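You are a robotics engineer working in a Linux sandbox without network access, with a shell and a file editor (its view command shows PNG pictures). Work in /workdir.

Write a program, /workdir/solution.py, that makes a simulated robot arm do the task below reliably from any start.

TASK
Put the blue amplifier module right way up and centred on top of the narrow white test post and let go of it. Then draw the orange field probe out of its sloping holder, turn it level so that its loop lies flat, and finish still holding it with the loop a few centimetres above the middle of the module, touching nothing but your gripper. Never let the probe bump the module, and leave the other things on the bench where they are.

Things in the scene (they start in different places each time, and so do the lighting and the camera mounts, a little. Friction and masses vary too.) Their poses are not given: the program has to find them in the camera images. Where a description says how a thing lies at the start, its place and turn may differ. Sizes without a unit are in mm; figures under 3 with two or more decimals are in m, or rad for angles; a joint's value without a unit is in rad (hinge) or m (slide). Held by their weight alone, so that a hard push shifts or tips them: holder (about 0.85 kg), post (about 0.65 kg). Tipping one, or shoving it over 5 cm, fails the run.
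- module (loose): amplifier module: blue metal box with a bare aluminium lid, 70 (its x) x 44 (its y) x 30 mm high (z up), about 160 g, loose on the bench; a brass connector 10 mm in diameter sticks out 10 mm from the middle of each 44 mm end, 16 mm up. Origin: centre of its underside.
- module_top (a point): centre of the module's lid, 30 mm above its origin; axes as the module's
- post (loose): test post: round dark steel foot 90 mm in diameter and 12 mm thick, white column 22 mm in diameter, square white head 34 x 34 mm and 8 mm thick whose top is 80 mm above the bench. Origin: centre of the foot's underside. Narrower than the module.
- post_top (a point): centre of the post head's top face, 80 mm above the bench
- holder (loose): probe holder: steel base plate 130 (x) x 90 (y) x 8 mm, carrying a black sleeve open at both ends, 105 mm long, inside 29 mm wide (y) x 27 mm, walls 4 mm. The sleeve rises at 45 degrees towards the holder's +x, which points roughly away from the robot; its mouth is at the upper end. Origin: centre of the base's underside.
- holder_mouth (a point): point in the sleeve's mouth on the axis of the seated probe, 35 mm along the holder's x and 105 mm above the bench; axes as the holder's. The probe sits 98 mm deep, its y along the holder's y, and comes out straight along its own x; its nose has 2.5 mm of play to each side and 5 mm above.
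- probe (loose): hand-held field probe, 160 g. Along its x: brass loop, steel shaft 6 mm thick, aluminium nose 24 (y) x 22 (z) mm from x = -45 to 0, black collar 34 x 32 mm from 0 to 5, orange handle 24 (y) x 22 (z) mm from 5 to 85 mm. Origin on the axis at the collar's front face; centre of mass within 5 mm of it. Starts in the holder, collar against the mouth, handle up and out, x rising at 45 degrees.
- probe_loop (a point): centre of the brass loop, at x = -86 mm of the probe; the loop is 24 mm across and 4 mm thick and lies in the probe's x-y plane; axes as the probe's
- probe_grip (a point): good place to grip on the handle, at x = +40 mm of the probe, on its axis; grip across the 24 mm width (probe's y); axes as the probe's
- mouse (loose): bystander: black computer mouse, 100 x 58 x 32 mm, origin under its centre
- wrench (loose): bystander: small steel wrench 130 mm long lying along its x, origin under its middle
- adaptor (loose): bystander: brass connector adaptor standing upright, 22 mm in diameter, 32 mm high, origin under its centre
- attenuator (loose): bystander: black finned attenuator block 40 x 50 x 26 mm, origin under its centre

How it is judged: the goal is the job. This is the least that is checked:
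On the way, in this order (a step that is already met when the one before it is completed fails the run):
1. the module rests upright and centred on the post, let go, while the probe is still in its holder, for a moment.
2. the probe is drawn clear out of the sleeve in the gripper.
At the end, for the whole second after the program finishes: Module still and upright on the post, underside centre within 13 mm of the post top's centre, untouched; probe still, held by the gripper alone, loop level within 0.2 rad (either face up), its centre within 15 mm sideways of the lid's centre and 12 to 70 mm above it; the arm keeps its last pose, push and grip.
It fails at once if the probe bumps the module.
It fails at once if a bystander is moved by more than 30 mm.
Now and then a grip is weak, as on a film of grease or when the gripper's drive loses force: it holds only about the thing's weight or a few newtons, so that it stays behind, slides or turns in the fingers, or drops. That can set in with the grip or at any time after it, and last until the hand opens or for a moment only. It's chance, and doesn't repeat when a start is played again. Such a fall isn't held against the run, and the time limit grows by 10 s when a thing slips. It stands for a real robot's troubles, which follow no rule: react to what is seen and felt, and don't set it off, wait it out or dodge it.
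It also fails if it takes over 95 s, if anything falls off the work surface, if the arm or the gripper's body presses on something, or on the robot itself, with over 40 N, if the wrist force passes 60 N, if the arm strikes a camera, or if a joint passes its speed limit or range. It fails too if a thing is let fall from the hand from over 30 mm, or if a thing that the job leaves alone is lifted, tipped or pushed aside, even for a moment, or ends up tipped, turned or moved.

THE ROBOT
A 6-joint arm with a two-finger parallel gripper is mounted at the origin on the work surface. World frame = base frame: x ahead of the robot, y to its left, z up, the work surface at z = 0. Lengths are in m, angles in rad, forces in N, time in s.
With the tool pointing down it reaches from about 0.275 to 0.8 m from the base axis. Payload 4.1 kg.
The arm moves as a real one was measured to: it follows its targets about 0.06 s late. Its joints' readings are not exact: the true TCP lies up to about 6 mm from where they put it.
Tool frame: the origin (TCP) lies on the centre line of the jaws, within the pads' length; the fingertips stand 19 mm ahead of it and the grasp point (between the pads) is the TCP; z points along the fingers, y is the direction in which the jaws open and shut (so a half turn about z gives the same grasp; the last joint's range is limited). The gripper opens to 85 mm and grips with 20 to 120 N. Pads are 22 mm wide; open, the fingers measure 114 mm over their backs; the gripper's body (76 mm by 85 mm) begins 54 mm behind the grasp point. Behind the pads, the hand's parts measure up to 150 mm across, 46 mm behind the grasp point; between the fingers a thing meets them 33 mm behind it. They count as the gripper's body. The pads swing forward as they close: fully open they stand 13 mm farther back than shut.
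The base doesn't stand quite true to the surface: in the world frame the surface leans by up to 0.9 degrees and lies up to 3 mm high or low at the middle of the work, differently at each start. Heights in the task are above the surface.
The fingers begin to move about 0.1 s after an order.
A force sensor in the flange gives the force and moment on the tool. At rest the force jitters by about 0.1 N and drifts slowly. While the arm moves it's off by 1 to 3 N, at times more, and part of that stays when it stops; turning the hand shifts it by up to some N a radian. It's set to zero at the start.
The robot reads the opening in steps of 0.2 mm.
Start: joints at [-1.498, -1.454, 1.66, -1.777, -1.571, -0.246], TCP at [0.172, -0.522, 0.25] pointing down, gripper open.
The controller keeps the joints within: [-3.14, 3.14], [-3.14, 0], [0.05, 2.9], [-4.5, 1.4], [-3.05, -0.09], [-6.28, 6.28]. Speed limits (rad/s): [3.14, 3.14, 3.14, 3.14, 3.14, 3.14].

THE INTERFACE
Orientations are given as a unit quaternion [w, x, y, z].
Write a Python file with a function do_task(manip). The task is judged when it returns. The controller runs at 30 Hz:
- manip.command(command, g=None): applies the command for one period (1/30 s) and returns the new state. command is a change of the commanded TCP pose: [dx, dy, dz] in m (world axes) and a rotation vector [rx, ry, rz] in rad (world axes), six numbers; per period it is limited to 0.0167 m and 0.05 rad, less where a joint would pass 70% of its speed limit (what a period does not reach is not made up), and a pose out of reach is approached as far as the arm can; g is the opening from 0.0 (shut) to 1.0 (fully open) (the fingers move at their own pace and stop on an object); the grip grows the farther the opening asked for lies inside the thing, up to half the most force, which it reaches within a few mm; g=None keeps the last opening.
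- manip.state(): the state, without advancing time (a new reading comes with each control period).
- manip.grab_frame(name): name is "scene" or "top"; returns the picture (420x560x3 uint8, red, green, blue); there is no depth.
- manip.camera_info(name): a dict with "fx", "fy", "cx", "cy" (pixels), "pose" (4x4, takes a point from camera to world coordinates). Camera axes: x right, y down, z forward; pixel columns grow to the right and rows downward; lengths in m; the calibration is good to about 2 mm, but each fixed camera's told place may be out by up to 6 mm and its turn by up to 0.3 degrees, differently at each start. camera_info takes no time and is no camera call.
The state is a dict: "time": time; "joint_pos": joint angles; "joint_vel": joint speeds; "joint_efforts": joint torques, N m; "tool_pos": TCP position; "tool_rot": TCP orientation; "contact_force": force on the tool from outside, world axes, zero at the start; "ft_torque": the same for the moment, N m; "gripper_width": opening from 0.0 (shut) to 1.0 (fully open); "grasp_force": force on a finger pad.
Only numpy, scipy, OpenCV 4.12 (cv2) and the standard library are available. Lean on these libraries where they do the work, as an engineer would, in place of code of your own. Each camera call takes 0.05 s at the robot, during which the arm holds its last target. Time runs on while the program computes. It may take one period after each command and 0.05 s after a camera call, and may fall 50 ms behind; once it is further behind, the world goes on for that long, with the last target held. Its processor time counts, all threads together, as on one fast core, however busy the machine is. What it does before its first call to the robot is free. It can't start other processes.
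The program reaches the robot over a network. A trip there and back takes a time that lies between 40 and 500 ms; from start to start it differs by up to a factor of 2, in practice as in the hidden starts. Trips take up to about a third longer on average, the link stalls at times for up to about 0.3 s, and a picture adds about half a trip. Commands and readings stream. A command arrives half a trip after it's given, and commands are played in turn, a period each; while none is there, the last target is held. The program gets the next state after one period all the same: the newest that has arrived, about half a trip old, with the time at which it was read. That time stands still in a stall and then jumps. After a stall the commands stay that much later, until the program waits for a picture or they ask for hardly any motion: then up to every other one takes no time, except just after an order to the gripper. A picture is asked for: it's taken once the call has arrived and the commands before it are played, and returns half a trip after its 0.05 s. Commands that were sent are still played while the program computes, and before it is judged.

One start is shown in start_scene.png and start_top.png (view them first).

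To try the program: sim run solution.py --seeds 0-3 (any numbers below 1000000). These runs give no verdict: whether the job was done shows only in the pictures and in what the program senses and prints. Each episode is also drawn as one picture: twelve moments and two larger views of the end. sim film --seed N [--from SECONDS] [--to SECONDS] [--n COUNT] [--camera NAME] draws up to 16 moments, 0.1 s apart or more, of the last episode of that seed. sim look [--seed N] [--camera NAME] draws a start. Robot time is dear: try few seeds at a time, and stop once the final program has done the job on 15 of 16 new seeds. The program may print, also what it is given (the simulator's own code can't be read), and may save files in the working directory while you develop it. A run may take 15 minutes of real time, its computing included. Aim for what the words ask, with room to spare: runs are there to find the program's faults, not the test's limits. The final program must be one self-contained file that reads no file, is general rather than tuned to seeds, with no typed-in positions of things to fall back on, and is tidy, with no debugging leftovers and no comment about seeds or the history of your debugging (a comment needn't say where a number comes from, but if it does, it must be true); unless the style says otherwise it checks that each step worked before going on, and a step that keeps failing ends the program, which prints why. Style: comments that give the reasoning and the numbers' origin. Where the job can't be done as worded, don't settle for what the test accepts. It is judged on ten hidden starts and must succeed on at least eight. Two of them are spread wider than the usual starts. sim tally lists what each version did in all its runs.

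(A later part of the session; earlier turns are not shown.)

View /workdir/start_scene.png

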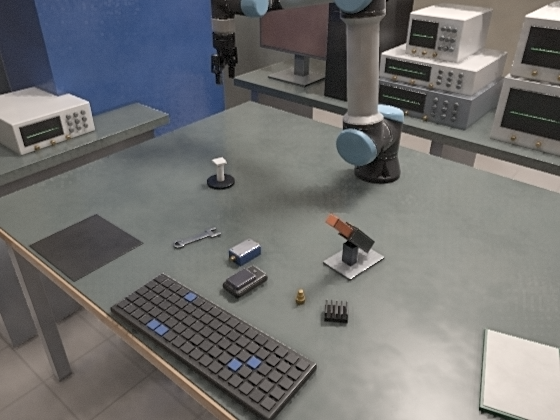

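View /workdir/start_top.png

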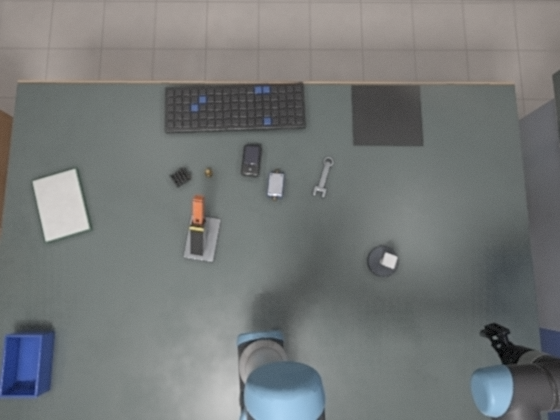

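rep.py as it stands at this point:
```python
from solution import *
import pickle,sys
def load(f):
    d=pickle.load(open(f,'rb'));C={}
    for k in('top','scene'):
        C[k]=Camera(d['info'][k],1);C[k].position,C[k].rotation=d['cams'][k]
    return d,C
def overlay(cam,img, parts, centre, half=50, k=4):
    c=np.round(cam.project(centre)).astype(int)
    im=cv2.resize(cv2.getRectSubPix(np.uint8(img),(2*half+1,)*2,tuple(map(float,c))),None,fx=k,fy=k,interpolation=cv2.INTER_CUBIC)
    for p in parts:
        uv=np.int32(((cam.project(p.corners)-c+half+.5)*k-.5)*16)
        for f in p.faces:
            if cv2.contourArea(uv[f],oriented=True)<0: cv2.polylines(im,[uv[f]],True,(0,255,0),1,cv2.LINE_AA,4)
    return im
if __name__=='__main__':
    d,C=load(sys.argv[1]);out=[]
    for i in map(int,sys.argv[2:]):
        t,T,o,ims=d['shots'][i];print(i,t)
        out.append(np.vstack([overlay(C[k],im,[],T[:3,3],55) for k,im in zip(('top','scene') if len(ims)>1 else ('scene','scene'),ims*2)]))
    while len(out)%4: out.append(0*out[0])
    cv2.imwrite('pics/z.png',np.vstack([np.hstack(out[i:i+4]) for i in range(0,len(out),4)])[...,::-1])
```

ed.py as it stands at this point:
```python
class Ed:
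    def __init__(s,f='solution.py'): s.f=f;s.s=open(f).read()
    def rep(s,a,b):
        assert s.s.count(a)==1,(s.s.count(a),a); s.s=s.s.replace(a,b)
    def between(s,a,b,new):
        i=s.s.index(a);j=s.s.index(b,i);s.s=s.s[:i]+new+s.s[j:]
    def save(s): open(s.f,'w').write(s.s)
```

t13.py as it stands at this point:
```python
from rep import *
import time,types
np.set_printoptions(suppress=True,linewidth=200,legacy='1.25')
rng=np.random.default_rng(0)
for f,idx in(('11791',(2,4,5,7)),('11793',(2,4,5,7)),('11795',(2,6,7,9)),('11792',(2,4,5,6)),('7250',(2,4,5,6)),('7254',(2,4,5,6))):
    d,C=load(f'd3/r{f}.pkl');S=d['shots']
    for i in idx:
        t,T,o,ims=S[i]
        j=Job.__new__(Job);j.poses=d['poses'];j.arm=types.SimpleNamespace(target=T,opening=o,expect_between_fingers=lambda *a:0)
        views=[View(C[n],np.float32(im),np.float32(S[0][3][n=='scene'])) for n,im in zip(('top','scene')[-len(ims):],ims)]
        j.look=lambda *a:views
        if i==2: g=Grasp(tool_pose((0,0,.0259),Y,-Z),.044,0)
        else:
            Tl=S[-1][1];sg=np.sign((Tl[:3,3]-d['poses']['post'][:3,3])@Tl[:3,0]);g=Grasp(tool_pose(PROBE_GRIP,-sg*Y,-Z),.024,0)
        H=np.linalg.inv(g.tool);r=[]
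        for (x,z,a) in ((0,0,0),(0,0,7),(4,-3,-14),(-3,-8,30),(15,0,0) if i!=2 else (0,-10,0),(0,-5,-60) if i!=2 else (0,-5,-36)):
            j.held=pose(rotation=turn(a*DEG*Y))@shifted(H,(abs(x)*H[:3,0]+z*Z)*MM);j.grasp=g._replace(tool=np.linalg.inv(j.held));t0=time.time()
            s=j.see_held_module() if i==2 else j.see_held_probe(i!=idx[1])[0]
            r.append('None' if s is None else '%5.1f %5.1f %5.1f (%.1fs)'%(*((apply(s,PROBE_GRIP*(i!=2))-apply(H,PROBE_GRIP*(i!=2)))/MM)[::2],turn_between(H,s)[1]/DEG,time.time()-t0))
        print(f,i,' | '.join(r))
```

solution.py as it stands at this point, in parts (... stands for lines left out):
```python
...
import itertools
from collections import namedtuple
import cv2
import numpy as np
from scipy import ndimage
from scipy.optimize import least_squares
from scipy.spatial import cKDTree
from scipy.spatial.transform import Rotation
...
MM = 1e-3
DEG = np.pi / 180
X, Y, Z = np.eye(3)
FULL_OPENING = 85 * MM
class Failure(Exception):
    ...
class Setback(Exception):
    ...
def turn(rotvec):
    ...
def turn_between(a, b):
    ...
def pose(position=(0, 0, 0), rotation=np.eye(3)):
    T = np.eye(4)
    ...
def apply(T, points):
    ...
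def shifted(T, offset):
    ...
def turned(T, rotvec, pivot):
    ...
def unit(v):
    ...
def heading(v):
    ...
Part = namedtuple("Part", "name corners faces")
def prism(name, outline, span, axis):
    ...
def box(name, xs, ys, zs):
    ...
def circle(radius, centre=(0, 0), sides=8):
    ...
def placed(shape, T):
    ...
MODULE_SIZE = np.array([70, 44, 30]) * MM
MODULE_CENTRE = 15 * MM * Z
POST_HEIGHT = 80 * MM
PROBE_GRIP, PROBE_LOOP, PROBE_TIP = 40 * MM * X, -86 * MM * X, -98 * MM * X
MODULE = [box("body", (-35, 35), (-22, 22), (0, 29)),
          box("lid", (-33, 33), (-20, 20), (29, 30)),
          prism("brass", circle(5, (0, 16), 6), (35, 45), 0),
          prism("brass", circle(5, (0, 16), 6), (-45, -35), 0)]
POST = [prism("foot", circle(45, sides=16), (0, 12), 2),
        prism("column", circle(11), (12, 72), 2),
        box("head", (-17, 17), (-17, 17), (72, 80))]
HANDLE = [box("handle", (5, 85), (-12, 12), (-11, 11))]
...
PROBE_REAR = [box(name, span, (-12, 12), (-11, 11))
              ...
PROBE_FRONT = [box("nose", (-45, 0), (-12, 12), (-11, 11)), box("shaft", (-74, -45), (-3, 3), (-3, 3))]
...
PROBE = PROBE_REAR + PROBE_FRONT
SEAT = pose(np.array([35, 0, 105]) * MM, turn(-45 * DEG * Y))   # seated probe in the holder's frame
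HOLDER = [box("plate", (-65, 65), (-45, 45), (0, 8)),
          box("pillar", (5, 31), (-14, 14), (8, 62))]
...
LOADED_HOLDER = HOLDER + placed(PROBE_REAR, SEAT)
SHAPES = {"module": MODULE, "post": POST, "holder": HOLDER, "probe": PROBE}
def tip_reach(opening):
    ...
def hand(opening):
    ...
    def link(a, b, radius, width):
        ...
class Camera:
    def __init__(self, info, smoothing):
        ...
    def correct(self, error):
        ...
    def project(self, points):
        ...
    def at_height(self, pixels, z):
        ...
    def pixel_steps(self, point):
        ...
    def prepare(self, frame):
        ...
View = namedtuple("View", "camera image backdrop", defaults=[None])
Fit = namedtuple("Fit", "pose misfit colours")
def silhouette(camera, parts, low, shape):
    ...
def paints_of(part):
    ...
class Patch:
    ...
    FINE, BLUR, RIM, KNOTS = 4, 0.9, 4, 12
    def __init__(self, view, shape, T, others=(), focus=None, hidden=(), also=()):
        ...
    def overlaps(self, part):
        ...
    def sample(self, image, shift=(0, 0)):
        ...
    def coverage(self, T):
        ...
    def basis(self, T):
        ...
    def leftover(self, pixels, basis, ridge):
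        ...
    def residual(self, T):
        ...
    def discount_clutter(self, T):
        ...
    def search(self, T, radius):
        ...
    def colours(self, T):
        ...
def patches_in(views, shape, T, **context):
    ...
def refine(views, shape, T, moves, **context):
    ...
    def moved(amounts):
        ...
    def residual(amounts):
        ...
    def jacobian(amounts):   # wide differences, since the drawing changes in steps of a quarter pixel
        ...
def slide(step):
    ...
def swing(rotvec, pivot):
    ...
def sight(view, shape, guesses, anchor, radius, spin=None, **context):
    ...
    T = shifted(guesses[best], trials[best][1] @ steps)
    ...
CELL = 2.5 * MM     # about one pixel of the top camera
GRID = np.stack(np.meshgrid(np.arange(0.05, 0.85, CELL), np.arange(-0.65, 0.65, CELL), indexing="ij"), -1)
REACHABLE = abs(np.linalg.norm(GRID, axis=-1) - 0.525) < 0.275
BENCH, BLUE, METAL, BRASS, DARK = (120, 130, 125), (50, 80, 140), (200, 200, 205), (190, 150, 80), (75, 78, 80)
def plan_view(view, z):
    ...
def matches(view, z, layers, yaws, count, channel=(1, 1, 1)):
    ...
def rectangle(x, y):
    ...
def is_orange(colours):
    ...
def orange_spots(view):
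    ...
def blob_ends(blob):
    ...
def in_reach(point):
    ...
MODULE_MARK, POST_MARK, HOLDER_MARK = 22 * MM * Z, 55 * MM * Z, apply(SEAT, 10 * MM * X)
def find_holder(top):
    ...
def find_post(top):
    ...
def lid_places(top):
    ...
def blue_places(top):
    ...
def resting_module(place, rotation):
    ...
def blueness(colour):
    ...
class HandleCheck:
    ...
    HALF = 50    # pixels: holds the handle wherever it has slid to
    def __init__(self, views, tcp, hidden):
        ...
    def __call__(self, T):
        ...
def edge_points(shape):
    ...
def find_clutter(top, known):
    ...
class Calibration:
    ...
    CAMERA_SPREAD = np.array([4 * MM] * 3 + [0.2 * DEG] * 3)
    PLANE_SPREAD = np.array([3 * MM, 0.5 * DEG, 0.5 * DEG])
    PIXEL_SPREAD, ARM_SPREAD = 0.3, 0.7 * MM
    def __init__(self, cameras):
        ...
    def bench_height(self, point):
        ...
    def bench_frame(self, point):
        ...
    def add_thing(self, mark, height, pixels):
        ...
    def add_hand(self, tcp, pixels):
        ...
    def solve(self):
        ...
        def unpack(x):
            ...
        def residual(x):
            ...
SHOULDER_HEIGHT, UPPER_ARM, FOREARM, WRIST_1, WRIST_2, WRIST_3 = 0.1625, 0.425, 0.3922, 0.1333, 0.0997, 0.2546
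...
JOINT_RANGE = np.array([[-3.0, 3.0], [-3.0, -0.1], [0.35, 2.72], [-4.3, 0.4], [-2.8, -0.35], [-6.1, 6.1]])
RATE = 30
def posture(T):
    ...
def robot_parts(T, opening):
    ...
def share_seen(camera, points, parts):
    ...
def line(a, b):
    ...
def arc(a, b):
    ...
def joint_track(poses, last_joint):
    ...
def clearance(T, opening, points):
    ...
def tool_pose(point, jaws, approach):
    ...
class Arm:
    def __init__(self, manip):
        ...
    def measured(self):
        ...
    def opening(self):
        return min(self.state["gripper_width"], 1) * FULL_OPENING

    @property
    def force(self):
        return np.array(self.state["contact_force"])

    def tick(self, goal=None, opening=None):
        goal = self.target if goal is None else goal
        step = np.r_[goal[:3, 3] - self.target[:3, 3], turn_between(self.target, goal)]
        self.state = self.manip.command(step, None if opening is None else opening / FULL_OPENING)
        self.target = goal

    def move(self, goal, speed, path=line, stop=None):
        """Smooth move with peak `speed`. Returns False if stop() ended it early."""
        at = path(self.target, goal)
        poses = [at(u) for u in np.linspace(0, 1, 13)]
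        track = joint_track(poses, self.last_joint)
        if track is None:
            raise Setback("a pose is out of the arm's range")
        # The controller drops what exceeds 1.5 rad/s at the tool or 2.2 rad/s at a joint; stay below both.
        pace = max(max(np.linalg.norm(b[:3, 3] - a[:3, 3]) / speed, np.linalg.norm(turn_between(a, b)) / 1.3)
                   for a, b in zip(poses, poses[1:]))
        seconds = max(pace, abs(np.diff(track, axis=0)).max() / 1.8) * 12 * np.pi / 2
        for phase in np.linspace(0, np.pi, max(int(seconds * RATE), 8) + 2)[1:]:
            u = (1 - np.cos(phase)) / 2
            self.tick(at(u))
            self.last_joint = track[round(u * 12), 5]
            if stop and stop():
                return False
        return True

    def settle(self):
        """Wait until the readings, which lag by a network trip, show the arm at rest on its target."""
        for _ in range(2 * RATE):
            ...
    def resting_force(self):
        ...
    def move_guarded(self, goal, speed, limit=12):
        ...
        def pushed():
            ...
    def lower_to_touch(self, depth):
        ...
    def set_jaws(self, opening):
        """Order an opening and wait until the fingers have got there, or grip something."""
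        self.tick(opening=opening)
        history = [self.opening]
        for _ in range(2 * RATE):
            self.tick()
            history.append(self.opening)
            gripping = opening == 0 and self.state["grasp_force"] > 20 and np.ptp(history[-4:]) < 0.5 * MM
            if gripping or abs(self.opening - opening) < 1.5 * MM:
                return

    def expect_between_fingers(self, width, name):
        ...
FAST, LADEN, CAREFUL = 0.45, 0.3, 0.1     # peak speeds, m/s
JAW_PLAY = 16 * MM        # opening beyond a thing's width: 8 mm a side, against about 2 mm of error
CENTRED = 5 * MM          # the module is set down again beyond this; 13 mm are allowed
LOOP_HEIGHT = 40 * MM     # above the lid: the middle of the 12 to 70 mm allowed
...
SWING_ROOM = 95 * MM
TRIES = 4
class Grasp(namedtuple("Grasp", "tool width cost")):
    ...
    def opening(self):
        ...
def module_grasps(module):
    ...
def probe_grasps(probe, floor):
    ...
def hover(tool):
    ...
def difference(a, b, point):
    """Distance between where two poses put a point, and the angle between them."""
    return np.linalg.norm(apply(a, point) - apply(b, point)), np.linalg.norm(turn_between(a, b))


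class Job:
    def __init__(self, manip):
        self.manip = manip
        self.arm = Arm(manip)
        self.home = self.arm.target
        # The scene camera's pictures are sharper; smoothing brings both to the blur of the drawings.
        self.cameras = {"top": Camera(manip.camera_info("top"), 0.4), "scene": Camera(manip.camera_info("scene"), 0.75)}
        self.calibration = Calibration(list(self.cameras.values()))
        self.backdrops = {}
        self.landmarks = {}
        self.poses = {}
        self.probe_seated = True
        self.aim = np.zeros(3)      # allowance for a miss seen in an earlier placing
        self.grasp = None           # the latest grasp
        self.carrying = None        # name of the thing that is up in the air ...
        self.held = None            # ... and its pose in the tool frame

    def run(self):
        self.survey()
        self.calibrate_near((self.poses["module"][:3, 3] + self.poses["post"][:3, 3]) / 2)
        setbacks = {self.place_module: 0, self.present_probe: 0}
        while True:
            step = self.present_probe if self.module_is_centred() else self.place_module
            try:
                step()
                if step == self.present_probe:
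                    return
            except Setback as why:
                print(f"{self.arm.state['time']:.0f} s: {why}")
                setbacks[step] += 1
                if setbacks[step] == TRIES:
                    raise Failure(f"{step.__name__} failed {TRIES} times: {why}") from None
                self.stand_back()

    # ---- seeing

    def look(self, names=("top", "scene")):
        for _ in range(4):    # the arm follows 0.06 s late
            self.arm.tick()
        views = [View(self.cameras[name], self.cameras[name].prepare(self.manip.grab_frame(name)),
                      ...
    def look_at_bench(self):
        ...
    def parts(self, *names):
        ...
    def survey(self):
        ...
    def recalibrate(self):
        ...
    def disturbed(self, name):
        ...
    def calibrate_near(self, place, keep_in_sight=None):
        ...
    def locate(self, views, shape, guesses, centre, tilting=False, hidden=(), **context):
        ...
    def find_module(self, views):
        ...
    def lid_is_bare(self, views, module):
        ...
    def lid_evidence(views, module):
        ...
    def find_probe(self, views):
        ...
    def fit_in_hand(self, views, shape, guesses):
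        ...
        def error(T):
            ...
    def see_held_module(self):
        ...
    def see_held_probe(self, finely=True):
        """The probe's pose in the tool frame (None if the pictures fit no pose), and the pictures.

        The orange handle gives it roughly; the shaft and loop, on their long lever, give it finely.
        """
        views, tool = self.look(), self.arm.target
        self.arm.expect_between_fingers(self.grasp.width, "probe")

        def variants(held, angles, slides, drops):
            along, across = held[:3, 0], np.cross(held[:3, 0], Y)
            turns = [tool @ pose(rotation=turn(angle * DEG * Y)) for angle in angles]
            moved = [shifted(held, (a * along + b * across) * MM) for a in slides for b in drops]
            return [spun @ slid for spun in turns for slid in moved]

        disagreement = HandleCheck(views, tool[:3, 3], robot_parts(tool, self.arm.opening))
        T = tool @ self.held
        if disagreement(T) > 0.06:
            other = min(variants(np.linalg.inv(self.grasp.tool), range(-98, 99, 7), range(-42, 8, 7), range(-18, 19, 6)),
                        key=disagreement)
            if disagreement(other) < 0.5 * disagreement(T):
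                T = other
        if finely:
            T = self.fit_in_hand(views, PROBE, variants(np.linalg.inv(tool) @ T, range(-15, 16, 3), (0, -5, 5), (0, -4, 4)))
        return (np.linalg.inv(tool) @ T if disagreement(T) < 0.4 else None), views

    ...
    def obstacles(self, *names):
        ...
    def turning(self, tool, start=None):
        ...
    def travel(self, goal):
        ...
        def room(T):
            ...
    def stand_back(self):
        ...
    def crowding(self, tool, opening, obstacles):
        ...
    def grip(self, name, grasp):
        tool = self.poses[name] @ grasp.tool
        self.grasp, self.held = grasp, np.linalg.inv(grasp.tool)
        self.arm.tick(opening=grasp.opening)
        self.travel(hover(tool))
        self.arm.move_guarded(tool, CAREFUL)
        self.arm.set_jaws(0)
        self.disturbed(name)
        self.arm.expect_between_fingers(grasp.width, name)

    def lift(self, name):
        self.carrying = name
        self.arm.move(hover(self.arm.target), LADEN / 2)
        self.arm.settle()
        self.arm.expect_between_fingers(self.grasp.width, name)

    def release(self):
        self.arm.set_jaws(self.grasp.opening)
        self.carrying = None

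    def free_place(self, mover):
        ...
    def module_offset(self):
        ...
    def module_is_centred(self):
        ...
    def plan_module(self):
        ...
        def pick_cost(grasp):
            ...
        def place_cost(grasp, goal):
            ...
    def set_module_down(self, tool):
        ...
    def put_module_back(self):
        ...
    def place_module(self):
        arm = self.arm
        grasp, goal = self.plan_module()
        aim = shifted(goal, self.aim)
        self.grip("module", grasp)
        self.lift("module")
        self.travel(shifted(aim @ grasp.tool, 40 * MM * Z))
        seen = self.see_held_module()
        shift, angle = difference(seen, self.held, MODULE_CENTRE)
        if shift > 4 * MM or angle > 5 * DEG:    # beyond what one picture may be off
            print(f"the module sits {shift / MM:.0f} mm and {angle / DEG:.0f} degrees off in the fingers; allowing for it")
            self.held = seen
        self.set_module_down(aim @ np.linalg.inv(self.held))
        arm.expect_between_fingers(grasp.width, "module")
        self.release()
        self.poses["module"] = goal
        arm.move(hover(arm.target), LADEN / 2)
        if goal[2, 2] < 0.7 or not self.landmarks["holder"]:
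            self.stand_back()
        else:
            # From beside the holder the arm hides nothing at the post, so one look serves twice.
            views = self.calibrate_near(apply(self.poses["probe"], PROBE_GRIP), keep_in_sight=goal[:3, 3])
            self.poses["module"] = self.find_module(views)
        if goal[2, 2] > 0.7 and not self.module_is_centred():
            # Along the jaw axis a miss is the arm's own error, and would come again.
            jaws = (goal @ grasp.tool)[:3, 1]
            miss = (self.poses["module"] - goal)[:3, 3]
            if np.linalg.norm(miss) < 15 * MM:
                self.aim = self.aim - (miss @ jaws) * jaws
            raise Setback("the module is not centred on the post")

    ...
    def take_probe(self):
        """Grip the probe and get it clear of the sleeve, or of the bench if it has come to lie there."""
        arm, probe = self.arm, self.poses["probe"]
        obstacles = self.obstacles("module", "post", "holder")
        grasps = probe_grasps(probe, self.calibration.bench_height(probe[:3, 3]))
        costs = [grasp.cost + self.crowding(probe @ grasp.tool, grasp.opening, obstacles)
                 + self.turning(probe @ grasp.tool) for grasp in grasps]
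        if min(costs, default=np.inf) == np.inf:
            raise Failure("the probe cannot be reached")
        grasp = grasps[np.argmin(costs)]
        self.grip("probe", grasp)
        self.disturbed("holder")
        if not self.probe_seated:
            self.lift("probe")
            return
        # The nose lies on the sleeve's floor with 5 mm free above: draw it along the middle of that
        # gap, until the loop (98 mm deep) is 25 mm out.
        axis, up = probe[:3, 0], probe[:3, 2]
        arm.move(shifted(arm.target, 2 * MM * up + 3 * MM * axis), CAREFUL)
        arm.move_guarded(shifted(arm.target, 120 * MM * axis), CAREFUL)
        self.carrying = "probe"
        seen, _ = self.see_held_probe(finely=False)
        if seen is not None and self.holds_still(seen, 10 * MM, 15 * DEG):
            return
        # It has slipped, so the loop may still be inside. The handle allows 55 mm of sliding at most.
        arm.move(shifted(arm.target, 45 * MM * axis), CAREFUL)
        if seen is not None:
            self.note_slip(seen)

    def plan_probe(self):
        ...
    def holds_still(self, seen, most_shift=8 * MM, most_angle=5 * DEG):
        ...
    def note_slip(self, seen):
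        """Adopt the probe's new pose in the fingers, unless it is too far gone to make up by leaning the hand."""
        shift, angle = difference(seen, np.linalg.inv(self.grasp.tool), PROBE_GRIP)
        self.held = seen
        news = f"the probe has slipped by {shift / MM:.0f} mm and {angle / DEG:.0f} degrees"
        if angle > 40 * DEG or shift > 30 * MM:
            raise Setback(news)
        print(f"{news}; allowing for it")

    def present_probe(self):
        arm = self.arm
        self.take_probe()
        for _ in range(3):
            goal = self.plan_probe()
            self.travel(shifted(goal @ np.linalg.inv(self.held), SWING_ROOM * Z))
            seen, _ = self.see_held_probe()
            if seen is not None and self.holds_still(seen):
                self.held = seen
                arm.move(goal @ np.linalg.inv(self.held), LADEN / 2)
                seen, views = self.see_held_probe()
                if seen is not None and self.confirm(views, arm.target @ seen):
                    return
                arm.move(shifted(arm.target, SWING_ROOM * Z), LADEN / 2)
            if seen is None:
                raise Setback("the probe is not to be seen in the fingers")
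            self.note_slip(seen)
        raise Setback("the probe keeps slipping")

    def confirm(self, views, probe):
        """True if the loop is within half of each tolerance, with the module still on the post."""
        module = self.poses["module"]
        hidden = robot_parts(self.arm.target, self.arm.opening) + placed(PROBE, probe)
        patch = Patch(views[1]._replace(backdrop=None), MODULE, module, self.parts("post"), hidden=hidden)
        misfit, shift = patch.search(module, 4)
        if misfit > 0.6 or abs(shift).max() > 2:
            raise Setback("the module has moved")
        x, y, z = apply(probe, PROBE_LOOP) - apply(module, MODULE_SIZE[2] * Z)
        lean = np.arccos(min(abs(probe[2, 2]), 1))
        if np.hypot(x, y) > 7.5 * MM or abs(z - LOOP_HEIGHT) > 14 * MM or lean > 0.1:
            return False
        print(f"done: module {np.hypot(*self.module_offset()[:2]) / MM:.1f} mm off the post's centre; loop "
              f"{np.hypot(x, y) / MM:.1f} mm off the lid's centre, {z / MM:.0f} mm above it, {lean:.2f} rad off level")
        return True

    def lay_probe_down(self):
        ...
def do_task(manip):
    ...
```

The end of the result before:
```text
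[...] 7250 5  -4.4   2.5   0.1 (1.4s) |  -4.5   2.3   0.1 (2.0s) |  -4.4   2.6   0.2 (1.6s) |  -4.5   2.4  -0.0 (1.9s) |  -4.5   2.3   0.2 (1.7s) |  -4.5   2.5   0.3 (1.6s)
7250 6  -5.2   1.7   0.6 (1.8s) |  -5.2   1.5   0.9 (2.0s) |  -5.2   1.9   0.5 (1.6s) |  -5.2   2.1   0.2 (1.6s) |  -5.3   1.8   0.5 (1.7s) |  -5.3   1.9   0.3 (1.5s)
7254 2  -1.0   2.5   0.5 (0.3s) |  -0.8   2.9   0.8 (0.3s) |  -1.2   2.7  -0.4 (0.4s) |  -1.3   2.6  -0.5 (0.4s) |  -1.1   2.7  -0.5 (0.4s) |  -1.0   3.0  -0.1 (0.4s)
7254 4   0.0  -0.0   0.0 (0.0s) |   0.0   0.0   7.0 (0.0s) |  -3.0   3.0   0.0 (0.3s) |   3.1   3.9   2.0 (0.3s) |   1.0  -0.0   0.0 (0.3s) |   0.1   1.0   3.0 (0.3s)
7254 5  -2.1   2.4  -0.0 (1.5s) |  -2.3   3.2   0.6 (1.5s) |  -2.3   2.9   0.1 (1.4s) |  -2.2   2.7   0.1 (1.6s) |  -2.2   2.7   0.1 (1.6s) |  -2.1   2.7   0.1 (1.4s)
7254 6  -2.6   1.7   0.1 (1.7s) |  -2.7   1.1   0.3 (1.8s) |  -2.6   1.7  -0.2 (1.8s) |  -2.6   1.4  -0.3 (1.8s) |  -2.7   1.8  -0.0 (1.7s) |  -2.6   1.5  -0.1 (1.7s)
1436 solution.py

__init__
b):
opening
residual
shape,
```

```bash
cd /workdir; python3 - <<'E'
from rep import *
np.set_printoptions(suppress=True,linewidth=200)
for f,a,b in(('11795',28,33),('11793',28,33)):
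    d,C=load(f'd3/r{f}.pkl');print(f)
    for T,s in [x for x in d['log'] if a<x[1]['time']<b][::4]: print(round(s['time'],2),round(s['tool_pos'][2]*1e3,1),s['contact_force'].round(1),s['ft_torque'].round(2),round(s['gripper_width']*85,1),round(s['grasp_force'],1))
E
grep -nE "^(def|class) |^# ---" solution.py
```

```text
11795
28.02 136.1 [-4.1 -0.4 -3. ] [0.41 1.41 0.09] 40.1 0.0
28.12 136.1 [-4.4 -0.2 -3.2] [0.39 1.4  0.07] 40.1 0.0
28.31 136.1 [-4.  -0.4 -3.4] [0.39 1.42 0.07] 34.1 0.0
28.44 136.2 [-5.8 -0.4 -1. ] [0.27 1.48 0.02] 23.0 61.9
28.54 136.3 [-5.6 -0.2 -1.2] [0.27 1.46 0.02] 23.0 61.9
28.67 136.2 [-3.9 -0.8 -2.7] [0.25 1.25 0.06] 23.5 26.2
28.82 136.2 [-3.9 -0.7 -2.6] [0.29 1.28 0.08] 23.7 12.6
28.96 137.3 [-4.4 -0.2 -4.4] [0.51 1.62 0.09] 23.7 12.4
29.09 139.3 [-4.2 -0.5 -4.5] [0.48 1.59 0.07] 23.7 12.0
29.24 139.6 [-4.  -0.2 -4.1] [0.43 1.51 0.09] 23.7 11.9
29.36 139.6 [-4.1 -0.4 -3.9] [0.44 1.5  0.09] 23.7 11.9
29.5 139.6 [-3.8 -0.4 -4.1] [0.44 1.5  0.08] 23.7 11.9
29.62 139.6 [-4.3 -0.2 -4.3] [0.51 1.61 0.08] 23.7 11.9
29.77 141.4 [-5.6  0.  -4.6] [0.48 1.7  0.07] 23.7 11.7
29.89 144.4 [-5.2 -0.1 -4.3] [0.49 1.7  0.08] 23.7 11.6
30.02 148.7 [-4.9 -0.1 -4.2] [0.53 1.69 0.08] 23.7 12.3
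30.16 155.8 [-4.6 -0.3 -4.5] [0.48 1.7  0.08] 23.7 12.3
30.3 164.2 [-4.6  0.1 -4. ] [0.51 1.67 0.08] 23.7 12.4
30.44 173.5 [-4.9  0.  -3.5] [0.53 1.65 0.1 ] 23.5 12.3
30.57 182.8 [-3.4  0.2 -2.8] [0.4  1.39 0.09] 6.7 0.0
30.7 191.4 [-3.7  0.4 -3.2] [0.4  1.41 0.09] 0.0 0.0
30.83 200.1 [-3.5 -0.  -3.1] [0.42 1.4  0.09] 0.0 0.0
30.94 206.5 [-4.2 -0.  -3.7] [0.42 1.4  0.08] 0.0 0.0
31.08 213.6 [-4.1 -0.  -3.3] [0.39 1.42 0.09] 0.0 0.0
31.23 219.2 [-4.2 -1.  -3.2] [0.37 1.4  0.08] 0.0 0.0
31.37 222.3 [-3.5 -0.7 -3.2] [0.38 1.41 0.08] 0.0 0.0
31.49 223.4 [-3.8 -0.3 -3.6] [0.37 1.39 0.09] 0.0 0.0
32.51 223.4 [-4.1 -0.6 -3.5] [0.38 1.41 0.07] 0.0 0.0
32.63 223.4 [-4.1 -0.3 -3.5] [0.37 1.41 0.07] 0.0 0.0
32.75 223.4 [-4.1 -0.3 -3.4] [0.37 1.43 0.08] 0.0 0.0
32.9 223.4 [-4.1 -0.3 -3.6] [0.38 1.43 0.08] 1.5 0.0
11793
28.01 135.1 [ 1.3 -0.8  0.2] [0.32 1.07 0.  ] 40.1 0.0
28.14 135.1 [ 1.3 -0.8  0.2] [ 0.31  1.05 -0.  ] 26.8 0.0
28.27 135.2 [-0.4 -1.   2.1] [ 0.21  1.19 -0.1 ] 23.0 61.4
28.39 135.2 [ 1.2 -1.3  1.2] [ 0.22  0.96 -0.03] 23.0 61.0
28.53 135.2 [ 1.8 -1.3  0.7] [ 0.18  0.9  -0.03] 23.4 39.9
28.67 135.2 [ 1.5 -1.6  0.4] [ 0.2   0.97 -0.04] 23.4 38.0
28.81 136.6 [ 1.3 -0.7 -1.3] [0.38 1.28 0.  ] 23.4 37.8
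28.93 138.4 [ 0.9 -0.7 -0.9] [ 0.37  1.27 -0.01] 23.4 37.6
29.07 138.5 [ 1.  -0.6 -1.3] [0.37 1.29 0.01] 23.4 37.6
29.19 138.5 [ 0.9 -0.7 -1.2] [0.37 1.28 0.  ] 23.4 37.6
29.31 138.4 [ 1.  -0.7 -1.2] [0.4  1.29 0.  ] 23.4 37.6
29.48 138.4 [ 0.9 -0.6 -1.4] [ 0.4   1.29 -0.  ] 23.4 37.6
29.62 139.0 [ 0.3 -0.2 -1.6] [ 0.42  1.36 -0.01] 23.4 37.6
29.72 140.7 [ 1.  -1.  -1.5] [ 0.4   1.34 -0.  ] 23.4 37.6
29.88 145.7 [ 1.4 -1.4 -1. ] [ 0.39  1.34 -0.  ] 23.4 37.6
29.98 150.1 [ 1.6 -0.8 -1.1] [ 0.38  1.32 -0.  ] 23.4 37.6
30.12 158.2 [ 0.3 -1.1 -1.8] [0.38 1.32 0.01] 23.4 37.6
30.26 166.6 [ 1.3 -0.2 -1.6] [ 0.39  1.32 -0.01] 23.4 37.6
30.38 175.0 [ 0.9 -0.1 -2.2] [ 0.4   1.36 -0.01] 23.4 36.9
30.55 186.7 [ 0.4 -0.7 -1.6] [ 0.4   1.34 -0.  ] 23.4 36.9
30.68 195.7 [ 0.5 -0.6 -1.2] [0.39 1.34 0.  ] 23.4 36.9
30.81 203.5 [ 0.9 -1.3 -0.2] [ 0.41  1.31 -0.  ] 23.4 36.9
30.92 209.5 [ 0.6 -0.7 -1.3] [ 0.43  1.36 -0.01] 23.0 64.8
31.07 216.6 [ 1.7 -0.6 -1.8] [0.38 1.26 0.01] 23.0 64.8
31.19 220.2 [ 1.7 -1.1 -1.1] [ 0.38  1.26 -0.  ] 23.0 64.8
31.31 222.4 [ 1.1 -1.2 -1.1] [0.38 1.24 0.01] 23.0 64.8
31.45 223.1 [ 0.9 -0.8 -1.5] [ 0.37  1.27 -0.01] 23.0 64.8
30:class Failure(Exception):
34:class Setback(Exception):
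38:# ---------------------------------------------------------------- geometry
40:def turn(rotvec):
44:def turn_between(a, b):
49:def pose(position=(0, 0, 0), rotation=np.eye(3)):
55:def apply(T, points):
59:def shifted(T, offset):
63:def turned(T, rotvec, pivot):
67:def unit(v):
71:def heading(v):
75:# ---------------------------------------------------------------- shapes
81:def prism(name, outline, span, axis):
91:def box(name, xs, ys, zs):
95:def circle(radius, centre=(0, 0), sides=8):
100:def placed(shape, T):
135:def tip_reach(opening):
140:def hand(opening):
161:# ---------------------------------------------------------------- cameras and model fitting
163:class Camera:
197:def silhouette(camera, parts, low, shape):
205:def paints_of(part):
213:class Patch:
326:def patches_in(views, shape, T, **context):
331:def refine(views, shape, T, moves, **context):
359:def slide(step):
363:def swing(rotvec, pivot):
367:def sight(view, shape, guesses, anchor, radius, spin=None, **context):
379:# ---------------------------------------------------------------- finding things in the top picture
387:def plan_view(view, z):
393:def matches(view, z, layers, yaws, count, channel=(1, 1, 1)):
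412:def rectangle(x, y):
416:def is_orange(colours):
422:def orange_spots(view):
429:def blob_ends(blob):
435:def in_reach(point):
443:def find_holder(top):
458:def find_post(top):
468:def lid_places(top):
475:def blue_places(top):
483:def resting_module(place, rotation):
489:def blueness(colour):
493:class HandleCheck:
523:def edge_points(shape):
530:def find_clutter(top, known):
551:# ---------------------------------------------------------------- calibration
553:class Calibration:
608:# ---------------------------------------------------------------- the arm
617:def posture(T):
638:def robot_parts(T, opening):
646:def share_seen(camera, points, parts):
655:def line(a, b):
660:def arc(a, b):
667:def joint_track(poses, last_joint):
677:def clearance(T, opening, points):
692:def tool_pose(point, jaws, approach):
696:class Arm:
803:# ---------------------------------------------------------------- the job
815:class Grasp(namedtuple("Grasp", "tool width cost")):
823:def module_grasps(module):
843:def probe_grasps(probe, floor):
858:def hover(tool):
863:def difference(a, b, point):
868:class Job:
1432:def do_task(manip):
```

```bash
cd /workdir; python3 - <<'E'
from ed import Ed
e=Ed()
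e.rep('self.state["grasp_force"] > 20 and','self.state["grasp_force"] > 2 and')
e.rep('''    def tick(self, goal''','''    @property
    def grips_firmly(self):
        """Asked to shut, sound fingers press with 60 N; a weak grip shows as clearly less."""
        return self.state["grasp_force"] > 48

    def tick(self, goal''')
e.rep('''        self.arm.set_jaws(0)
        self.disturbed(name)
        self.arm.expect_between_fingers(grasp.width, name)
''','''        self.disturbed(name)
        self.close_on(name)

    def close_on(self, name):
        for _ in range(TRIES):
            self.arm.set_jaws(0)
            self.arm.expect_between_fingers(self.grasp.width, name)
            if self.arm.grips_firmly:
                return
            self.say(f"the grip on the {name} is weak; gripping again")
            self.release()
        raise Setback(f"the {name} cannot be gripped firmly")
''')
e.between('''        arm.move(shifted(arm.target, 2 * MM * up''','''        self.carrying = "probe"''','''        seated = arm.target
        raised = shifted(seated, 2 * MM * up + 3 * MM * axis)
        arm.move(raised, CAREFUL)
        arm.settle()
        if not arm.grips_firmly:
            self.say("the grip on the probe has weakened; gripping again")
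            self.release()
            arm.move(seated, CAREFUL)
            self.close_on("probe")
            arm.move(raised, CAREFUL)
        arm.move_guarded(shifted(raised, 120 * MM * axis), CAREFUL)
''')
e.between("    def present_probe","    def confirm",'''    def insist_on_firm_grip(self):
        """A weakly held probe may fall on the module, so it is gripped afresh if there is time for that."""
        if not self.arm.grips_firmly and self.arm.state["time"] < LAST_FRESH_START:
            raise Setback("the grip on the probe has weakened")

    def present_probe(self):
        arm = self.arm
        self.take_probe()
        for _ in range(3):
            self.insist_on_firm_grip()
            goal = self.plan_probe()
            self.travel(shifted(goal @ np.linalg.inv(self.held), SWING_ROOM * Z))
            seen, _ = self.see_held_probe()
            if seen is not None and self.holds_still(seen):
                self.held = seen
                arm.tick()
                self.insist_on_firm_grip()
                arm.move(goal @ np.linalg.inv(self.held), LADEN / 2)
                seen, views = self.see_held_probe()
                if seen is not None and self.holds_still(seen) and self.confirm(views, arm.target @ seen):
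                    return
                arm.move(shifted(arm.target, SWING_ROOM * Z), LADEN / 2)
            if seen is None:
                raise Setback("the probe is not to be seen in the fingers")
            self.note_slip(seen)
        raise Setback("the probe keeps slipping")

''')
e.rep('''            return False
        print(f"done''','''            return False
        for _ in range(3):    # fresh readings, since the picture is by now a second old
            self.arm.tick()
        self.arm.expect_between_fingers(self.grasp.width, "probe")
        self.insist_on_firm_grip()
        self.say(f"done''')
e.rep('''              f"{np.hypot(x, y) / MM:.1f} mm off the lid''','''                 f"{np.hypot(x, y) / MM:.1f} mm off the lid''')
e.rep("TRIES = 4\n","TRIES = 4\nLAST_FRESH_START = 65     # s; laying the probe down and presenting it again takes up to 30 of the 95 s\n")
e.rep('''                print(f"{self.arm.state['time']:.0f} s: {why}")''','''                self.say(why)''')
e.rep('''    # ---- seeing''','''    def say(self, news):
        print(f"{self.arm.state['time']:.0f} s: {news}")

    # ---- seeing''')
e.rep('print(f"the module sits','self.say(f"the module sits');e.rep('print(f"{news}; allowing','self.say(f"{news}; allowing')
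e.rep("range(-15, 16, 3), (0, -5, 5), (0, -4, 4))","range(-15, 16, 3), (-5, 0, 5), (0,))")
e.save()
E
OMP_NUM_THREADS=1 python3 t13.py | grep -vE '^[0-9]+ [24] '; cat solution.py tail.py > dev.py; sim run dev.py --seeds 6-13 | grep -vE 'survey|plan_probe|calibrate_near|printed|drawn'
```

```text
11791 5  -3.4   3.6   0.9 (0.8s) |  -3.4   3.1   1.2 (0.7s) |  -3.5   3.4   0.9 (0.7s) |  -3.5   3.4   1.0 (0.8s) |  -3.5   4.5   0.8 (0.8s) |  -3.2   3.1   1.3 (0.8s)
11791 7  -4.0   3.7   1.2 (0.8s) |  -4.0   4.1   1.2 (0.9s) |  -4.0   4.9   0.8 (0.8s) |  -3.9   3.5   1.1 (1.1s) |  -4.3   3.0   1.8 (1.1s) |  -4.0   4.4   1.1 (1.0s)
11793 5  -1.3   2.1   8.9 (0.7s) |  -1.3   2.2   8.7 (0.7s) |  -1.3   2.3   8.7 (1.1s) |  -1.4   2.7   8.6 (1.2s) |  -1.3   1.9   8.8 (1.2s) |  -1.3   2.2   8.8 (1.2s)
11793 7  -1.7   0.6   9.2 (1.7s) |  -1.8   0.8   8.9 (1.5s) |  -1.8   0.9   9.0 (1.6s) |  -1.8   0.7   9.0 (1.6s) |  -1.7   0.9   9.1 (1.5s) |  -1.7   0.9   9.1 (1.3s)
11795 6  -0.0  -0.0   0.0 (0.0s) |  -7.0  -0.0   0.0 (0.3s) |  -3.0   3.0   0.0 (0.3s) |  -3.8  -2.3  -5.0 (0.3s) |  -6.0  -0.0   0.0 (0.3s) |  -6.9   1.4   3.0 (0.3s)
11795 7  -2.3   0.3   0.8 (1.7s) |  -2.3   0.5   0.7 (1.6s) |  -2.7   0.8   0.5 (1.0s) |  -2.3  -0.6   1.3 (2.0s) |  -2.3   0.4   0.7 (1.4s) |  -2.6   1.2   0.3 (0.9s)
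11795 9  -3.2   0.9   0.8 (0.6s) |  -3.2  -1.1   2.8 (0.8s) |  -3.2  -0.1   1.5 (1.2s) |  -3.3   0.7   0.9 (1.1s) |  -3.1   0.1   1.5 (1.0s) |  -3.2   0.2   1.4 (1.0s)
11792 5   2.0  -0.8  -1.7 (0.7s) |   2.1  -0.4  -1.8 (1.1s) |   2.4  -2.3   0.1 (1.7s) |   2.4  -2.1   0.2 (1.3s) |   2.4  -2.1   0.1 (2.2s) |   2.1  -0.2  -1.7 (2.1s)
11792 6   2.3   0.5  -2.1 (2.1s) |   2.1   0.8  -2.2 (2.5s) |   2.2   0.5  -2.1 (2.0s) |   2.2   0.5  -2.1 (1.8s) |   2.1   0.6  -2.1 (2.2s) |   2.2   0.4  -2.1 (2.5s)
7250 5  -4.4   2.5   0.1 (1.4s) |  -4.2   1.7   1.5 (1.4s) |  -4.4   2.6   0.2 (1.8s) |  -4.4   2.1   0.5 (2.0s) |  -4.4   2.2   0.3 (1.7s) |  -4.5   2.5   0.3 (1.8s)
7250 6  -5.2   1.7   0.6 (1.5s) |  -5.2   1.5   0.9 (1.7s) |  -5.2   1.9   0.5 (1.4s) |  -5.2   2.1   0.2 (1.4s) |  -5.3   2.0   0.4 (2.1s) |  -5.3   1.7   0.4 (1.6s)
7254 5  -2.1   2.4  -0.0 (1.3s) |  -2.3   3.2   0.6 (1.3s) |  -2.3   2.9   0.1 (1.2s) |  -2.2   2.7   0.1 (1.7s) |  -2.2   2.5  -0.0 (1.5s) |  -2.1   2.7   0.1 (1.0s)
7254 6  -2.6   1.7   0.1 (1.5s) |  -2.7   1.1   0.3 (1.6s) |  -2.6   1.7  -0.2 (1.3s) |  -2.6   1.4  -0.3 (1.5s) |  -2.7   1.5  -0.1 (1.4s) |  -2.6   1.5  -0.1 (1.3s)
seed 6: ran (51.1 s, 4.18 s of it while the program computed)
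  peaks (forces smoothed over 0.04 s; joint_speed as a share of its limit): {'wrist_N': 13.9, 'joint_speed': 0.53}
    19777
      [6.9] plan_module cpu0.4 (0.0, 0)
      [13.8] grip cpu0.2 ('module', 42.8, 60.6)
      [18.9] see_held_module cpu0.3 (array([ 0.3, -0.8, -1.3]), -0.7, 60.8)
      touch None at 0.9
      [28.6] find_module cpu0.4 ([386.3, -339.1, 82.5, 119.8], 1.0, array([-0.6,  0.6,  2.1]))
      [32.5] grip cpu0.1 ('probe', 23.0, 61.9)
    33 s: the grip on the probe has weakened; gripping again
      [39.1] see_held_probe cpu0.1 ((array([ 0., -0.,  0.]), -0.0, 61.4), [0.01, 0.01])
      [44.8] see_held_probe cpu0.7 ((array([0.2, 1.8, 2.5]), -0.1, 61.3), [0.01, 0.01])
      [47.4] see_held_probe cpu1.0 ((array([ 0. , -1. , -0.8]), 0.7, 61.3), [0.0, 0.0])
    48 s: done: module 0.9 mm off the post's centre; loop 0.9 mm off the lid's centre, 40 mm above it, 0.01 rad off level
      holder moved [-0.2 -0.2 -0.1] -0.1
seed 7: ran (48.47 s, 4.74 s of it while the program computed)
  peaks (forces smoothed over 0.04 s; joint_speed as a share of its limit): {'wrist_N': 8.61, 'joint_speed': 0.47}
    19783
      [6.6] plan_module cpu0.3 (0.0, 0)
      [13.2] grip cpu0.2 ('module', 42.5, 63.5)
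      [17.9] see_held_module cpu0.4 (array([ 0.5,  0.3, -0.4]), 1.2, 62.6)
      touch None at -0.2
      [27.1] find_module cpu0.4 ([526.4, -345.7, 78.5, 132.5], 1.0, array([-0.2,  0.8, -0. ]))
      [31.8] grip cpu0.1 ('probe', 23.0, 61.8)
      [36.1] see_held_probe cpu0.1 ((array([-0., -0.,  0.]), -0.0, 61.3), [0.01, 0.01])
      [41.7] see_held_probe cpu1.0 ((array([ 2.5, -0.5,  2.4]), -0.6, 61.2), [0.0, 0.01])
      [44.6] see_held_probe cpu1.2 ((array([0.2, 1.2, 1.8]), 0.7, 61.2), [0.0, 0.02])
    45 s: done: module 0.8 mm off the post's centre; loop 0.8 mm off the lid's centre, 39 mm above it, 0.01 rad off level
      holder moved [ 0.1  0.  -1.5] 0.7
seed 8: ran (42.0 s, 3.78 s of it while the program computed)
  peaks (forces smoothed over 0.04 s; joint_speed as a share of its limit): {'wrist_N': 10.07, 'joint_speed': 0.54}
    19780
      [5.7] plan_module cpu0.4 (0.0, 0)
      [11.4] grip cpu0.2 ('module', 42.7, 63.2)
      [14.7] see_held_module cpu0.3 (array([-0.9, -0.1,  0.3]), -0.0, 62.6)
      touch None at 1.4
      [23.1] find_module cpu0.4 ([439.3, -180.5, 79.1, 127.7], 1.0, array([-1.9,  0.3, -0.2]))
      [27.9] grip cpu0.2 ('probe', 23.0, 61.8)
      [32.2] see_held_probe cpu0.1 ((array([-0.,  0.,  0.]), -0.0, 61.3), [0.0, 0.0])
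      [35.9] see_held_probe cpu0.7 ((array([0. , 0.6, 0.8]), 0.1, 61.3), [0.06, 0.15])
      [38.5] see_held_probe cpu0.8 ((array([-0.5,  0.3,  0.2]), 0.2, 61.3), [0.07, 0.06])
    39 s: done: module 1.9 mm off the post's centre; loop 0.6 mm off the lid's centre, 40 mm above it, 0.00 rad off level
      holder moved [-0.4  0.2  0.2] 0.2
seed 9: ran (44.07 s, 4.12 s of it while the program computed)
  peaks (forces smoothed over 0.04 s; joint_speed as a share of its limit): {'wrist_N': 10.27, 'joint_speed': 0.56}
    19781
      [6.0] plan_module cpu0.3 (0.0, 0)
      [11.7] grip cpu0.1 ('module', 42.5, 62.3)
      [15.8] see_held_module cpu0.3 (array([-1.5,  0.3,  4.3]), 1.3, 61.4)
    16 s: the module sits 5 mm and 1 degrees off in the fingers; allowing for it
      touch None at 1.2
      [24.9] find_module cpu0.4 ([388.7, -318.5, 81.4, 123.7], 1.0, array([-1.2,  0.1,  1.1]))
      [29.3] grip cpu0.2 ('probe', 22.9, 61.6)
      [33.0] see_held_probe cpu0.1 ((array([-0.,  0., -0.]), -0.0, 61.1), [0.0, 0.0])
      [38.4] see_held_probe cpu1.0 ((array([ 4.7, -2. ,  5.3]), 0.2, 61.1), [0.18, 0.0])
      [40.8] see_held_probe cpu1.1 ((array([-0.1,  0.5,  0.5]), -0.1, 61.1), [0.0, 0.0])
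    42 s: done: module 1.2 mm off the post's centre; loop 0.6 mm off the lid's centre, 39 mm above it, 0.00 rad off level
      holder moved [ 0.5 -1.1  0.8] 0.2
seed 10: ran (42.91 s, 4.11 s of it while the program computed)
  peaks (forces smoothed over 0.04 s; joint_speed as a share of its limit): {'wrist_N': 15.92, 'joint_speed': 0.43}
    21839
      [5.4] plan_module cpu0.4 (1.2, 0)
      [11.4] grip cpu0.2 ('module', 42.5, 63.3)
      [16.1] see_held_module cpu0.3 (array([-0.6, -1.5, -0.4]), 3.4, 62.6)
      touch None at 0.5
      [24.7] find_module cpu0.4 ([373.8, -253.0, 81.3, 150.6], 1.0, array([-2.8,  1.7, -0. ]))
      [28.9] grip cpu0.1 ('probe', 23.0, 61.7)
      [32.8] see_held_probe cpu0.1 ((array([ 0., -0.,  0.]), -0.0, 61.2), [0.0, 0.0])
      [36.7] see_held_probe cpu0.9 ((array([0.3, 1. , 2.6]), -0.1, 61.2), [0.1, 0.08])
      [39.3] see_held_probe cpu1.2 ((array([-0.7, -0.2, -0.8]), -0.4, 61.2), [0.15, 0.16])
    40 s: done: module 3.3 mm off the post's centre; loop 0.5 mm off the lid's centre, 41 mm above it, 0.01 rad off level
      holder moved [ 1.   1.4 -0.4] 0.2
seed 11: ran (40.35 s, 4.03 s of it while the program computed)
  peaks (forces smoothed over 0.04 s; joint_speed as a share of its limit): {'wrist_N': 9.4, 'joint_speed': 0.46}
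    22035
      [5.8] plan_module cpu0.3 (0.0, 0)
      [11.7] grip cpu0.2 ('module', 42.5, 63.7)
      [15.1] see_held_module cpu0.3 (array([-0.1,  0.4,  0.2]), 1.1, 62.7)
      touch None at 2.2
      [22.2] find_module cpu0.4 ([474.7, -342.6, 76.9, 136.9], 1.0, array([-3. , -0.9,  0.4]))
      [26.2] grip cpu0.1 ('probe', 23.0, 61.9)
      [29.9] see_held_probe cpu0.1 ((array([ 0.,  0., -0.]), 0.0, 61.4), [0.01, 0.01])
      [34.7] see_held_probe cpu0.9 ((array([-1.1, -0.7,  7.3]), 4.9, 65.2), [0.03, 0.01])
      [37.1] see_held_probe cpu1.1 ((array([-0.1,  1.2,  0.1]), 0.9, 65.1), [0.02, 0.0])
    38 s: done: module 3.1 mm off the post's centre; loop 1.2 mm off the lid's centre, 38 mm above it, 0.02 rad off level
      holder moved [-0.6 -0.3 -0.5] 0.4
seed 12: ran (45.36 s, 3.95 s of it while the program computed)
  peaks (forces smoothed over 0.04 s; joint_speed as a share of its limit): {'wrist_N': 10.11, 'joint_speed': 0.53}
    22038
      [6.1] plan_module cpu0.3 (0.0, 0)
      [11.9] grip cpu0.1 ('module', 42.5, 63.2)
      [14.9] see_held_module cpu0.4 (array([-0.4,  0.5, -0.2]), 0.2, 62.3)
      touch None at 1.0
      [22.7] find_module cpu0.4 ([565.0, -177.5, 82.8, 122.0], 1.0, array([-1.1, -0.3,  0.3]))
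      [27.4] grip cpu0.2 ('probe', 23.0, 61.2)
    28 s: the grip on the probe has weakened; gripping again
      [33.9] see_held_probe cpu0.1 ((array([0., 0., 0.]), 0.0, 60.7), [0.02, 0.02])
      [38.8] see_held_probe cpu1.0 ((array([-2.1,  1.3, -1. ]), 1.2, 60.7), [0.09, 0.0])
      [41.7] see_held_probe cpu1.3 ((array([ 0.1, -0.7, -0.4]), -0.2, 60.7), [0.04, 0.06])
    42 s: done: module 1.2 mm off the post's centre; loop 1.0 mm off the lid's centre, 41 mm above it, 0.00 rad off level
      holder moved [-1.2 -0.3 -2.4] -0.2
seed 13: ran (45.37 s, 4.4 s of it while the program computed)
  peaks (forces smoothed over 0.04 s; joint_speed as a share of its limit): {'wrist_N': 9.51, 'joint_speed': 0.52}
    22668
      [6.4] plan_module cpu0.3 (0.0, 0)
      [12.6] grip cpu0.2 ('module', 42.5, 62.7)
      [16.4] see_held_module cpu0.4 (array([ 2.3, -0.1,  0.5]), 2.2, 61.9)
      touch None at 0.8
      [25.1] find_module cpu0.4 ([508.3, -280.1, 79.9, 125.0], 1.0, array([ 0.1, -1.4, -0.2]))
      [29.2] grip cpu0.1 ('probe', 23.0, 61.7)
      [33.5] see_held_probe cpu0.1 ((array([-0., -0.,  0.]), 0.0, 61.3), [0.0, 0.0])
      [38.5] see_held_probe cpu1.3 ((array([-2. , -0.8,  0.7]), -0.0, 61.3), [0.0, 0.0])
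      [41.5] see_held_probe cpu1.2 ((array([-0.7,  1.5,  0.7]), 0.8, 61.3), [0.0, 0.0])
    42 s: done: module 1.4 mm off the post's centre; loop 1.8 mm off the lid's centre, 38 mm above it, 0.01 rad off level
      holder moved [-0.3 -0.2 -0.8] 0.6
8 run
```

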